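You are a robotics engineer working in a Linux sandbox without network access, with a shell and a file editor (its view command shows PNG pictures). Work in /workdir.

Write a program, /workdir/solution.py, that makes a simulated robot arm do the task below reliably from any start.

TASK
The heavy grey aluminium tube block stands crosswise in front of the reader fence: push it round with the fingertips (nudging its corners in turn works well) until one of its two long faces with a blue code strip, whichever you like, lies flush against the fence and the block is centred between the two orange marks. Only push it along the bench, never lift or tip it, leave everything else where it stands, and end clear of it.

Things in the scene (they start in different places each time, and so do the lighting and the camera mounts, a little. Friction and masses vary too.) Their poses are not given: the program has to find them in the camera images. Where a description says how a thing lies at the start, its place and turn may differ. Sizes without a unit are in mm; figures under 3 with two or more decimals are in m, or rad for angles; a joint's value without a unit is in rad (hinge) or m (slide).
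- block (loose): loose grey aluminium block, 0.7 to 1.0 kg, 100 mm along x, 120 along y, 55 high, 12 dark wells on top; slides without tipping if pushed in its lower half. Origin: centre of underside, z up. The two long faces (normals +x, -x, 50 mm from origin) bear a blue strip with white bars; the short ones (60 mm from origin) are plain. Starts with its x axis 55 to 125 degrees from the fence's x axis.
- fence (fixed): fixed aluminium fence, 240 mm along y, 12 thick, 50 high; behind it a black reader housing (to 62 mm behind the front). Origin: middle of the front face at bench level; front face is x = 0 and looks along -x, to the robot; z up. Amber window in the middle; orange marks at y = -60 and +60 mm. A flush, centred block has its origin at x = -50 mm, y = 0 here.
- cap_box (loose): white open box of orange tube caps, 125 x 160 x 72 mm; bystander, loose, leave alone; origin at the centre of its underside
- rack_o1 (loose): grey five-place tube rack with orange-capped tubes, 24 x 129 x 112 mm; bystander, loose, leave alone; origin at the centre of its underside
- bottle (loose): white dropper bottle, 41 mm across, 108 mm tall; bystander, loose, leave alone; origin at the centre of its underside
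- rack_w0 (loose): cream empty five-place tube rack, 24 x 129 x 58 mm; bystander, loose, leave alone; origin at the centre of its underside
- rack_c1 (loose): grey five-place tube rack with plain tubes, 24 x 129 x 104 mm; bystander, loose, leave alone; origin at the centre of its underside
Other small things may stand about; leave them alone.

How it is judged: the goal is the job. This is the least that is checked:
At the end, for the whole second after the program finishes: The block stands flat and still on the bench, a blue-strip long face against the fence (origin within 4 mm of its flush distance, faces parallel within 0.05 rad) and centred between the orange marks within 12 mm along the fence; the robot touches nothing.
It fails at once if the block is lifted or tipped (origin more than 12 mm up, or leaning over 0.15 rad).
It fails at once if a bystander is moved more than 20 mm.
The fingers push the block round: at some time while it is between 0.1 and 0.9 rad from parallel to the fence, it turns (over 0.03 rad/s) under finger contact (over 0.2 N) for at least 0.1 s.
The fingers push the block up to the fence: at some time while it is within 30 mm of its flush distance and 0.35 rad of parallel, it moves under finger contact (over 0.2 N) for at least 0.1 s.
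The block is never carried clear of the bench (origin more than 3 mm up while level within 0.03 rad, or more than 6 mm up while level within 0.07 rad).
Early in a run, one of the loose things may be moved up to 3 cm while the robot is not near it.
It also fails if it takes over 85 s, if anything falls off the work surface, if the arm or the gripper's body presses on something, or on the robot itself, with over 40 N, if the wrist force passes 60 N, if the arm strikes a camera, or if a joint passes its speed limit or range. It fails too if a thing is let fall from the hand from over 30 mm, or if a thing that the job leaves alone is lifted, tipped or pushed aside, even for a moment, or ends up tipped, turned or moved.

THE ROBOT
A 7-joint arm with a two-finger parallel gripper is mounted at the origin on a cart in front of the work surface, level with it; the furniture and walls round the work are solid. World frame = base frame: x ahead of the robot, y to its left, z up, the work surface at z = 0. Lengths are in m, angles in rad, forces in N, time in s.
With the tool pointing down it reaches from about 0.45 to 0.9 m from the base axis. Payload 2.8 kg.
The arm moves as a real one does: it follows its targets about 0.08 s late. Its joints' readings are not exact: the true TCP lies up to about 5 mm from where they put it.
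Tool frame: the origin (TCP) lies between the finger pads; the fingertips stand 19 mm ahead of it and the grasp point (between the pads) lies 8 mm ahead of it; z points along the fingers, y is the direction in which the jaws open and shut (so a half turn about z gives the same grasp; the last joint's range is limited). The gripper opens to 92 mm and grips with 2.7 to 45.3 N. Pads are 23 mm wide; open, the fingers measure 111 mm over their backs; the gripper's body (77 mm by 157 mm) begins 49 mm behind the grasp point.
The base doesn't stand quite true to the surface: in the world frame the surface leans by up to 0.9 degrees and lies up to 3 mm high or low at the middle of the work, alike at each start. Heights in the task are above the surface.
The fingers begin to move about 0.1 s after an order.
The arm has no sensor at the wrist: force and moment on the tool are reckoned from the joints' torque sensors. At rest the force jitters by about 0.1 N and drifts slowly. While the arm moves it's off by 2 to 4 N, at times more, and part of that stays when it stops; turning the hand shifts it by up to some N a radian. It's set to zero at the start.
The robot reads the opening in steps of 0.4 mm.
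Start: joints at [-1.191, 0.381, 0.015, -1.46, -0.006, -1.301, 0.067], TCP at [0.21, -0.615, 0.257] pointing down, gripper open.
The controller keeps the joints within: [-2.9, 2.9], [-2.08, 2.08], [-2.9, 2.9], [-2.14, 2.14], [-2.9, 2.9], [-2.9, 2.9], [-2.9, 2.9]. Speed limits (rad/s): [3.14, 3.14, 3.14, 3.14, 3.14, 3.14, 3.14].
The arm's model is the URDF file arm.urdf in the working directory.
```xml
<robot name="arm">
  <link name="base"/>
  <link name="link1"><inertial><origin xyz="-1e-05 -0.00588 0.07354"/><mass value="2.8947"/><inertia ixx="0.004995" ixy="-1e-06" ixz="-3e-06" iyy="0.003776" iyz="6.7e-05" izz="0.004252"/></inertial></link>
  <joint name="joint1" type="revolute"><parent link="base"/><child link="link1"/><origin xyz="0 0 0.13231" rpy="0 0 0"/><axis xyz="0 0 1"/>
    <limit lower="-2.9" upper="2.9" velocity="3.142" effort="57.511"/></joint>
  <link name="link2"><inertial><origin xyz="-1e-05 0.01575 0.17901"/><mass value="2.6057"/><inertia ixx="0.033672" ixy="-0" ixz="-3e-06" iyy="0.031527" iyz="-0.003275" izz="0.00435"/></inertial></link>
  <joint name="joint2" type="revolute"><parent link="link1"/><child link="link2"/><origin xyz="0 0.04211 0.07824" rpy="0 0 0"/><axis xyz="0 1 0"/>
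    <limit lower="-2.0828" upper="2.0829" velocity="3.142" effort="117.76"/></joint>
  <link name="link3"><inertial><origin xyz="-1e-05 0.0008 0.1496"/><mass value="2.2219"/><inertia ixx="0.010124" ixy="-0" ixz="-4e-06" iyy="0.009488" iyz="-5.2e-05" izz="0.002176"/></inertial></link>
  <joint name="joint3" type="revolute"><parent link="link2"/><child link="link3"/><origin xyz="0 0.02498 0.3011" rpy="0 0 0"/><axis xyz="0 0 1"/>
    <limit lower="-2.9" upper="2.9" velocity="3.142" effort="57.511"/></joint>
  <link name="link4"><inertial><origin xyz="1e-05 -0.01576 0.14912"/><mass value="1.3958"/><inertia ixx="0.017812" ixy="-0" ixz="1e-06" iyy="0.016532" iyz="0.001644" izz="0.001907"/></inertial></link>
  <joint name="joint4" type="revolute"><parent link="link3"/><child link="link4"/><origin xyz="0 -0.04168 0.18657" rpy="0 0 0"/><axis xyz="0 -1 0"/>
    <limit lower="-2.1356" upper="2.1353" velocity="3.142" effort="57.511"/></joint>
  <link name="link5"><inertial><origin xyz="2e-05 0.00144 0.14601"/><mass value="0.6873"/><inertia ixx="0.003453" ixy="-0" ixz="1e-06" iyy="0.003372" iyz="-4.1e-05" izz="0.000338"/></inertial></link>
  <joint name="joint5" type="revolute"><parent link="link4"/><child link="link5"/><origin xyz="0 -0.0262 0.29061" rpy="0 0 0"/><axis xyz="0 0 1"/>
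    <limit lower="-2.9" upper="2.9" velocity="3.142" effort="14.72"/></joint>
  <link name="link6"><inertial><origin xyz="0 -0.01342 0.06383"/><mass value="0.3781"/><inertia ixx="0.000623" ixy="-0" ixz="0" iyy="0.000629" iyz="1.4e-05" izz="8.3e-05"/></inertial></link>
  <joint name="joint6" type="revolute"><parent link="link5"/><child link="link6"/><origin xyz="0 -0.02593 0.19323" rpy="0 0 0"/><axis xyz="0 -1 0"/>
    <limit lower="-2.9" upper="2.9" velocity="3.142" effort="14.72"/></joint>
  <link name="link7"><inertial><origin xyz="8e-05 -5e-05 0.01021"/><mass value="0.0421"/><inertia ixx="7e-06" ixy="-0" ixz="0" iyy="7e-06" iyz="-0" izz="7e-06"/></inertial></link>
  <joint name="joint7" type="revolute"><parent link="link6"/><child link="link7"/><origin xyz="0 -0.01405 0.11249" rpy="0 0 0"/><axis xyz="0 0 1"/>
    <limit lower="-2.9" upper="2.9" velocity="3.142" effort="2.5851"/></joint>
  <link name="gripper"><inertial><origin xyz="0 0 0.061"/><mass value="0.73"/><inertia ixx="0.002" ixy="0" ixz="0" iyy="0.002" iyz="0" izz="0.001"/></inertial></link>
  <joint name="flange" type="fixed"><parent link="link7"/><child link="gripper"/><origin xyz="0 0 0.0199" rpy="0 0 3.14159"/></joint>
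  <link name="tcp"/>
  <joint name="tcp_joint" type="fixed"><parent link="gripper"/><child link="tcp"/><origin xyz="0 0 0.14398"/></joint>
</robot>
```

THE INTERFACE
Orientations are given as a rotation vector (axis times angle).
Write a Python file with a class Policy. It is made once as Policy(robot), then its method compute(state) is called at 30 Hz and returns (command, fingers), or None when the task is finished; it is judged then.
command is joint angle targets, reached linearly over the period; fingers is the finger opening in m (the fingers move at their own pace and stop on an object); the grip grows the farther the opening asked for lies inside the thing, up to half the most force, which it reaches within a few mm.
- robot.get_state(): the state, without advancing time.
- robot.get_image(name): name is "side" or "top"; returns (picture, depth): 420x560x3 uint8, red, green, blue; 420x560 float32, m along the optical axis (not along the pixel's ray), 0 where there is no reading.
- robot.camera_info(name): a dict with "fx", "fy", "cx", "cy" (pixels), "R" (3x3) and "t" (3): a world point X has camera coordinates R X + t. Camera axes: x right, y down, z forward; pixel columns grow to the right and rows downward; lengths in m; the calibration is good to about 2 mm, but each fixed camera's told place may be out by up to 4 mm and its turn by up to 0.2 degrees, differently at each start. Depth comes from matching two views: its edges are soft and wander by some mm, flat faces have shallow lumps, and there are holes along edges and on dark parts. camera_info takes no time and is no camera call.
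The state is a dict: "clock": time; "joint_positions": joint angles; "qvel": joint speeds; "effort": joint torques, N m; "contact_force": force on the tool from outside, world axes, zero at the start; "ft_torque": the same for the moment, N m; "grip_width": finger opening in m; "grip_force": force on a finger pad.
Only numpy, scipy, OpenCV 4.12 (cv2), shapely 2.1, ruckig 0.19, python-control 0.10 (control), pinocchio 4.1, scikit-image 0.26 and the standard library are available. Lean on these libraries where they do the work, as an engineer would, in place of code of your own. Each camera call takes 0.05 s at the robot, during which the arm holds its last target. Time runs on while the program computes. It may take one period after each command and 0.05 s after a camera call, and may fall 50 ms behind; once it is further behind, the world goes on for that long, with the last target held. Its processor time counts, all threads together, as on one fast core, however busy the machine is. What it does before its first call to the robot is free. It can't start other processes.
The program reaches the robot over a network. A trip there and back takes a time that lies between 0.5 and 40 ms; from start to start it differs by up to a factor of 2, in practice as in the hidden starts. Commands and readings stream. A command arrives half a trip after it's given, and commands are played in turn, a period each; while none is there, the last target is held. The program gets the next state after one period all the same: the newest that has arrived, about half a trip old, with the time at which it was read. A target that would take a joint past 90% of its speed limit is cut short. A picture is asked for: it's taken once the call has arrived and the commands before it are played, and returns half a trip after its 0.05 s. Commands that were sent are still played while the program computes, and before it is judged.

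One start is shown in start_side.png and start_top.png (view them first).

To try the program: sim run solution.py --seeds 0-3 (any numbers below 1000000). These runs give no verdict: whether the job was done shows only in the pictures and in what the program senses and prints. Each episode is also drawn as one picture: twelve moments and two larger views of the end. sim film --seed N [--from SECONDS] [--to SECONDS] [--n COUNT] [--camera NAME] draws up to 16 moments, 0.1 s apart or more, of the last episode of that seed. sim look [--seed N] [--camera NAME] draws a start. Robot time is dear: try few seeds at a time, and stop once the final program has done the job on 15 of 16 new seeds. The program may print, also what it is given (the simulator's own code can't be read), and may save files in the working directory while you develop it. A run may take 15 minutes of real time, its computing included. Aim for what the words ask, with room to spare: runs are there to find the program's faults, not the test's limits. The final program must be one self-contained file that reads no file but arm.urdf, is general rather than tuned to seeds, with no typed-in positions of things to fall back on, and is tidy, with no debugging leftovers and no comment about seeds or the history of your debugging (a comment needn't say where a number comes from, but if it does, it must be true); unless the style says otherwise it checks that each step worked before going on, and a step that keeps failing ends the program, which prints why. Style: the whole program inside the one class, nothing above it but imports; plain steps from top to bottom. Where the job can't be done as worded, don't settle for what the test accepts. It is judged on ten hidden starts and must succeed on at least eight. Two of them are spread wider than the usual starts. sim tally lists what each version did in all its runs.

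View /workdir/start_side.png

View /workdir/start_top.png

```bash
cd /workdir; ls -la; sim --help; cat arm.urdf | head -50; nproc; python --version
```

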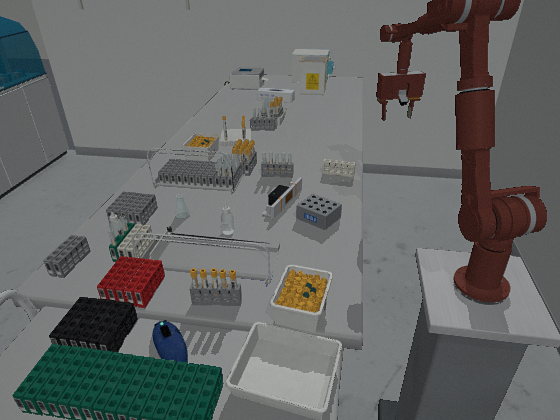

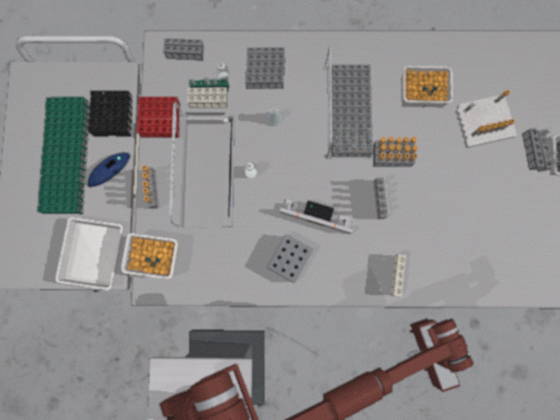

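```text
total 720
drwxr-xr-x  3 agent agent   4096 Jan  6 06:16 .
drwxr-xr-x 23 root  root    4096 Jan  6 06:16 ..
-rw-r--r--  1 agent agent   3458 Jan  1  1970 arm.urdf
drwxr-xr-x  2 agent agent   4096 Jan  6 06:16 pics
-rw-r--r--  1 agent agent 366558 Jan  1  1970 start_side.png
-rw-r--r--  1 agent agent 352172 Jan  1  1970 start_top.png
usage: sim [-h] {run,look,film,tally} ...

positional arguments:
  {run,look,film,tally}

options:
  -h, --help            show this help message and exit
<robot name="arm">
  <link name="base"/>
  <link name="link1"><inertial><origin xyz="-1e-05 -0.00588 0.07354"/><mass value="2.8947"/><inertia ixx="0.004995" ixy="-1e-06" ixz="-3e-06" iyy="0.003776" iyz="6.7e-05" izz="0.004252"/></inertial></link>
  <joint name="joint1" type="revolute"><parent link="base"/><child link="link1"/><origin xyz="0 0 0.13231" rpy="0 0 0"/><axis xyz="0 0 1"/>
    <limit lower="-2.9" upper="2.9" velocity="3.142" effort="57.511"/></joint>
  <link name="link2"><inertial><origin xyz="-1e-05 0.01575 0.17901"/><mass value="2.6057"/><inertia ixx="0.033672" ixy="-0" ixz="-3e-06" iyy="0.031527" iyz="-0.003275" izz="0.00435"/></inertial></link>
  <joint name="joint2" type="revolute"><parent link="link1"/><child link="link2"/><origin xyz="0 0.04211 0.07824" rpy="0 0 0"/><axis xyz="0 1 0"/>
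    <limit lower="-2.0828" upper="2.0829" velocity="3.142" effort="117.76"/></joint>
  <link name="link3"><inertial><origin xyz="-1e-05 0.0008 0.1496"/><mass value="2.2219"/><inertia ixx="0.010124" ixy="-0" ixz="-4e-06" iyy="0.009488" iyz="-5.2e-05" izz="0.002176"/></inertial></link>
  <joint name="joint3" type="revolute"><parent link="link2"/><child link="link3"/><origin xyz="0 0.02498 0.3011" rpy="0 0 0"/><axis xyz="0 0 1"/>
    <limit lower="-2.9" upper="2.9" velocity="3.142" effort="57.511"/></joint>
  <link name="link4"><inertial><origin xyz="1e-05 -0.01576 0.14912"/><mass value="1.3958"/><inertia ixx="0.017812" ixy="-0" ixz="1e-06" iyy="0.016532" iyz="0.001644" izz="0.001907"/></inertial></link>
  <joint name="joint4" type="revolute"><parent link="link3"/><child link="link4"/><origin xyz="0 -0.04168 0.18657" rpy="0 0 0"/><axis xyz="0 -1 0"/>
    <limit lower="-2.1356" upper="2.1353" velocity="3.142" effort="57.511"/></joint>
  <link name="link5"><inertial><origin xyz="2e-05 0.00144 0.14601"/><mass value="0.6873"/><inertia ixx="0.003453" ixy="-0" ixz="1e-06" iyy="0.003372" iyz="-4.1e-05" izz="0.000338"/></inertial></link>
  <joint name="joint5" type="revolute"><parent link="link4"/><child link="link5"/><origin xyz="0 -0.0262 0.29061" rpy="0 0 0"/><axis xyz="0 0 1"/>
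    <limit lower="-2.9" upper="2.9" velocity="3.142" effort="14.72"/></joint>
  <link name="link6"><inertial><origin xyz="0 -0.01342 0.06383"/><mass value="0.3781"/><inertia ixx="0.000623" ixy="-0" ixz="0" iyy="0.000629" iyz="1.4e-05" izz="8.3e-05"/></inertial></link>
  <joint name="joint6" type="revolute"><parent link="link5"/><child link="link6"/><origin xyz="0 -0.02593 0.19323" rpy="0 0 0"/><axis xyz="0 -1 0"/>
    <limit lower="-2.9" upper="2.9" velocity="3.142" effort="14.72"/></joint>
  <link name="link7"><inertial><origin xyz="8e-05 -5e-05 0.01021"/><mass value="0.0421"/><inertia ixx="7e-06" ixy="-0" ixz="0" iyy="7e-06" iyz="-0" izz="7e-06"/></inertial></link>
  <joint name="joint7" type="revolute"><parent link="link6"/><child link="link7"/><origin xyz="0 -0.01405 0.11249" rpy="0 0 0"/><axis xyz="0 0 1"/>
    <limit lower="-2.9" upper="2.9" velocity="3.142" effort="2.5851"/></joint>
  <link name="gripper"><inertial><origin xyz="0 0 0.061"/><mass value="0.73"/><inertia ixx="0.002" ixy="0" ixz="0" iyy="0.002" iyz="0" izz="0.001"/></inertial></link>
  <joint name="flange" type="fixed"><parent link="link7"/><child link="gripper"/><origin xyz="0 0 0.0199" rpy="0 0 3.14159"/></joint>
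  <link name="tcp"/>
  <joint name="tcp_joint" type="fixed"><parent link="gripper"/><child link="tcp"/><origin xyz="0 0 0.14398"/></joint>
</robot>4
Python 3.13.15
```

```bash
cd /workdir; ls pics; sim run --help; sim look --help; sim film --help; sim tally
```

```text
usage: sim run [-h] [--seeds SEEDS] [--film] program

positional arguments:
  program

options:
  -h, --help     show this help message and exit
  --seeds SEEDS
  --film
usage: sim look [-h] [--seed SEED] [--camera CAMERA]

options:
  -h, --help       show this help message and exit
  --seed SEED
  --camera CAMERA
usage: sim film [-h] [--seed SEED] [--from START] [--to STOP] [--n N]
                [--camera CAMERA]

options:
  -h, --help       show this help message and exit
  --seed SEED
  --from START
  --to STOP
  --n N
  --camera CAMERA
no runs yet
```

```bash
cd /workdir; mkdir -p data; cat > cap.py <<'E'
import numpy as np, pickle, time, os
class Policy:
    def __init__(s, robot):
        s.r=robot
    def compute(s, st):
        d={'st':st}
        for n in ('top','side'):
            d[n]=[s.r.get_image(n) for _ in range(3)]
            d[n+'_info']=s.r.camera_info(n)
        k=len([f for f in os.listdir('/workdir/data') if f.startswith('cap')])
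        pickle.dump(d,open('/workdir/data/cap%d_%d.pkl'%(k,int(abs(d['top_info']['t'][0])*1e6)),'wb'))
        print(st, d['top_info'], d['side_info'])
        return None
E
sim run cap.py --seeds 0-11 | cut -c1-400| head -80; ls data pics
```

```text
seed 0: ran (1.72 s)
  peaks (forces smoothed over 0.04 s; joint_speed as a share of its limit): {'wrist_N': 0.02, 'joint_speed': 0.0}
  printed:
    {'clock': 0.0, 'joint_positions': array([-1.19243564,  0.38090633,  0.01766378, -1.46258227, -0.00308629,
           -1.30084046,  0.06798757]), 'qvel': array([-0.00056858, -0.00054945, -0.00011269,  0.00019479,  0.00041519,
            0.00102318,  0.00015254]), 'effort': array([  0.07960696, -25.14272866,  -0.90350663,   9.79290812,
            -0.54228064,  -0.27337929,   0.03955338]), 'contact_force': array([0., 0., 0.]), 'ft_torque': array([-0.00140651, -0.00090978, -0.00211562]), 'grip_force': 0.0, 'grip_width': 0.091758} {'fx': 497.13776124461054, 'fy': 497.13776124461054, 'cx': 271.25181889678015, 'cy': 211.73798615171515, 'R': array([[ 0.00406626, -0.99995462,  0.00861493],
           [-0.98978821, -0.00525216, -0.14244901],
           [ 0.1424878 , -0.00794772, -0.98976465]]), 't': array([-0.22135474,  0.61425954,  1.51287293])} {'fx': 414.97135045103124, 'fy': 414.97135045103124, 'cx': 277.4288822933814, 'cy': 215.42288142135416, 'R': array([[-0.98157078, -0.1908822 , -0.00909862],
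           [-0.0900306 ,  0.50391069, -0.85905093],
           [ 0.16856242, -0.84240014, -0.51180925]]), 't': array([0.54029506, 0.21043188, 1.12304429])}
seed 1: ran (1.69 s)
  peaks (forces smoothed over 0.04 s; joint_speed as a share of its limit): {'wrist_N': 0.02, 'joint_speed': 0.0}
  printed:
    {'clock': 0.0, 'joint_positions': array([-1.19243402,  0.38090782,  0.01766152, -1.46258389, -0.00308583,
           -1.30083617,  0.06798436]), 'qvel': array([-0.00046717, -0.0002919 ,  0.00121043,  0.00079473,  0.00050224,
            0.00049677,  0.00035123]), 'effort': array([  0.08536534, -25.09988085,  -0.88290813,   9.84391365,
            -0.50411234,  -0.25692273,   0.0388825 ]), 'contact_force': array([0., 0., 0.]), 'ft_torque': array([ 0.00208771, -0.00477659,  0.0014132 ]), 'grip_force': 0.0, 'grip_width': 0.091758} {'fx': 497.13776124461054, 'fy': 497.13776124461054, 'cx': 271.25181889678015, 'cy': 211.73798615171515, 'R': array([[-0.01922846, -0.99975914,  0.0105797 ],
           [-0.99236658,  0.0177949 , -0.12203246],
           [ 0.1218148 , -0.01284544, -0.99246972]]), 't': array([-0.22665859,  0.58971041,  1.52106181])} {'fx': 414.97135045103124, 'fy': 414.97135045103124, 'cx': 277.4288822933814, 'cy': 215.42288142135416, 'R': array([[-0.98438598, -0.17598715, -0.00357248],
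           [-0.08967824,  0.5188736 , -0.8501341 ],
           [ 0.15146634, -0.83653972, -0.52655412]]), 't': array([0.54139746, 0.20766202, 1.14874304])}
seed 2: ran (1.71 s)
  peaks (forces smoothed over 0.04 s; joint_speed as a share of its limit): {'wrist_N': 0.02, 'joint_speed': 0.0}
  printed:
    {'clock': 0.0, 'joint_positions': array([-1.19243184,  0.38090787,  0.01766256, -1.46258243, -0.0030876 ,
           -1.30083487,  0.06798544]), 'qvel': array([ 5.57230293e-04, -1.51998891e-05,  8.77260672e-04, -3.10799113e-04,
            4.16629776e-04,  1.42914552e-04,  1.36855831e-04]), 'effort': array([ 7.88339709e-02, -2.51392103e+01, -9.46947576e-01,  9.79244075e+00,
           -5.30542018e-01, -2.70471270e-01, -6.79331140e-03]), 'contact_force': array([0., 0., 0.]), 'ft_torque': array([ 0.00052578,  0.00274305, -0.00149397]), 'grip_force': 0.0, 'grip_width': 0.091758} {'fx': 497.13776124461054, 'fy': 497.13776124461054, 'cx': 271.25181889678015, 'cy': 211.73798615171515, 'R': array([[-2.88787156e-02, -9.99582848e-01,  3.86628142e-04],
           [-9.89929199e-01,  2.85461838e-02, -1.38655316e-01],
           [ 1.38586439e-01, -4.38692191e-03, -9.90340625e-01]]), 't': array([-0.21350139,  0.60605151,  1.54146512])} {'fx': 414.97135045103124, 'fy': 414.97135045103124, 'cx': 277.4288822933814, 'cy': 215.42288142135416, 'R': array([[-0.98148778, -0.19078155, -0.01685664],
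           [-0.08623864,  0.51880925, -0.85052916],
           [ 0.17101065, -0.83333028, -0.52565768]]), 't': array([0.56787536, 0.20594676, 1.12882643])}
seed 3: ran (1.67 s)
  peaks (forces smoothed over 0.04 s; joint_speed as a share of its limit): {'wrist_N': 0.02, 'joint_speed': 0.0}
  printed:
    {'clock': 0.0, 'joint_positions': array([-1.19243341,  0.38090758,  0.01766094, -1.46258261, -0.00308365,
           -1.30083702,  0.06798596]), 'qvel': array([ 1.95232119e-04,  1.21670869e-04,  3.24799862e-04, -1.49330149e-04,
            8.06420404e-05, -4.51599495e-04,  4.64179119e-05]), 'effort': array([  0.12233567, -25.12091279,  -0.9245772 ,   9.75330986,
            -0.53165598,  -0.24560132,   0.04782502]), 'contact_force': array([0., 0., 0.]), 'ft_torque': array([-0.00138946, -0.00193161, -0.00295376]), 'grip_force': 0.0, 'grip_width': 0.091758} {'fx': 497.13776124461054, 'fy': 497.13776124461054, 'cx': 271.25181889678015, 'cy': 211.73798615171515, 'R': array([[-0.01249205, -0.99991948,  0.00223102],
           [-0.99170567,  0.01210394, -0.12795845],
           [ 0.12792115, -0.00381098, -0.99177702]]), 't': array([-0.22315487,  0.60056236,  1.54131881])} {'fx': 414.97135045103124, 'fy': 414.97135045103124, 'cx': 277.4288822933814, 'cy': 215.42288142135416, 'R': array([[-0.97351695, -0.22691028,  0.02786518],
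           [-0.1434301 ,  0.51130421, -0.84734634],
           [ 0.17802401, -0.82890273, -0.53030908]]), 't': array([0.5415944 , 0.22788167, 1.12489451])}
seed 4: ran (1.71 s)
  peaks (forces smoothed over 0.04 s; joint_speed as a share of its limit): {'wrist_N': 0.02, 'joint_speed': 0.0}
  printed:
    {'clock': 0.0, 'joint_positions': array([-1.19243364,  0.38090789,  0.0176621 , -1.46258131, -0.0030855 ,
           -1.30083713,  0.06798244]), 'qvel': array([-7.55893304e-05, -5.70197793e-04,  1.43278082e-04,  3.58342677e-04,
            3.46620974e-04, -1.68555716e-04,  4.46198115e-05]), 'effort': array([ 9.42106542e-02, -2.51738872e+01, -9.40235186e-01,  9.80029854e+00,
           -5.51147987e-01, -2.14062991e-01, -1.71731897e-02]), 'contact_force': array([0., 0., 0.]), 'ft_torque': array([ 0.00548636, -0.00394054,  0.00589173]), 'grip_force': 0.0, 'grip_width': 0.091758} {'fx': 497.13776124461054, 'fy': 497.13776124461054, 'cx': 271.25181889678015, 'cy': 211.73798615171515, 'R': array([[-0.03136164, -0.99945994,  0.00981219],
           [-0.98912539,  0.02962304, -0.14406053],
           [ 0.14369206, -0.01422346, -0.98952023]]), 't': array([-0.2220168 ,  0.62732852,  1.50466326])} {'fx': 414.97135045103124, 'fy': 414.97135045103124, 'cx': 277.4288822933814, 'cy': 215.42288142135416, 'R': array([[-0.97507416, -0.22026591,  0.02670798],
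           [-0.13580237,  0.49726827, -0.85690255],
           [ 0.17546539, -0.83917054, -0.51478607]]), 't': array([0.54596037, 0.24886612, 1.13678564])}
seed 5: ran (1.68 s)
  peaks (forces smoothed over 0.04 s; joint_speed as a share of its limit): {'wrist_N': 0.02, 'joint_speed': 0.0}
  printed:
    {'clock': 0.0, 'joint_positions': array([-1.19243329,  0.38090617,  0.01766168, -1.46258508, -0.00308519,
           -1.30083917,  0.06798195]), 'qvel': array([-0.00021523, -0.00087697,  0.00067255,  0.00018397,  0.00038633,
           -0.0009043 , -0.00035746]), 'effort': array([  0.11208237, -25.18429423,  -0.90096448,   9.73358726,
            -0.55887998,  -0.28111246,   0.05703892]), 'contact_force': array([0., 0., 0.]), 'ft_torque': array([-0.00046366,  0.00124107,  0.00198945]), 'grip_force': 0.0, 'grip_width': 0.091758} {'fx': 497.13776124461054, 'fy': 497.13776124461054, 'cx': 271.25181889678015, 'cy': 211.73798615171515, 'R': array([[-0.01836767, -0.99980505,  0.00724541],
           [-0.98877782,  0.01708956, -0.14841287],
           [ 0.14826011, -0.0098901 , -0.98889895]]), 't': array([-0.22314781,  0.60985824,  1.53585827])} {'fx': 414.97135045103124, 'fy': 414.97135045103124, 'cx': 277.4288822933814, 'cy': 215.42288142135416, 'R': array([[-0.98523245, -0.17059527, -0.01463827],
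           [-0.07838656,  0.52540174, -0.84723583],
           [ 0.1522254 , -0.83357679, -0.53101522]]), 't': array([0.55516205, 0.18830867, 1.13082419])}
seed 6: ran (1.68 s)
  peaks (forces smoothed over 0.04 s; joint_speed as a share of its limit): {'wrist_N': 0.02, 'joint_speed': 0.0}
  printed:
    {'clock': 0.0, 'joint_positions': array([-1.19243579,  0.3809059 ,  0.01766162, -1.4625833 , -0.00308813,
           -1.30083515,  0.06798475]), 'qvel': array([ 0.00017064, -0.00062449,  0.00024035,  0.00040964,  0.00022179,
           -0.00021093,  0.0001103 ]), 'effort': array([ 1.30547683e-01, -2.51021012e+01, -9.01678032e-01,  9.80059461e+00,
           -5.77813336e-01, -2.48508050e-01,  8.96698532e-03]), 'contact_force': array([0., 0., 0.]), 'ft_torque': array([0.00241369, 0.00087837, 0.00111949]), 'grip_force': 0.0, 'grip_width': 0.091758} {'fx': 497.13776124461054, 'fy': 497.13776124461054, 'cx': 271.25181889678015, 'cy': 211.73798615171515, 'R': array([[ 0.02293862, -0.99972389,  0.00509474],
           [-0.99045646, -0.02341815, -0.1358219 ],
           [ 0.13590371, -0.00193055, -0.99072017]]), 't': array([-0.25441609,  0.58942564,  1.54347689])} {'fx': 414.97135045103124, 'fy': 414.97135045103124, 'cx': 277.4288822933814, 'cy': 215.42288142135416, 'R': array([[-0.97885176, -0.20453115,  0.0040304 ],
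           [-0.1133337 ,  0.52578363, -0.84303443],
           [ 0.17030768, -0.82566251, -0.53784451]]), 't': array([0.5443786 , 0.2091222 , 1.13238745])}
seed 7: ran (1.69 s)
  peaks (forces smoothed over 0.04 s; joint_speed as a share of its limit): {'wrist_N': 0.02, 'joint_speed': 0.0}
  printed:
data:
cap0_221354.pkl
cap10_235183.pkl
cap11_222976.pkl
cap1_223154.pkl
cap2_226658.pkl
cap3_213501.pkl
cap4_222016.pkl
cap5_223147.pkl
cap6_254416.pkl
cap7_244024.pkl
cap8_234300.pkl
cap9_223451.pkl

pics:
```

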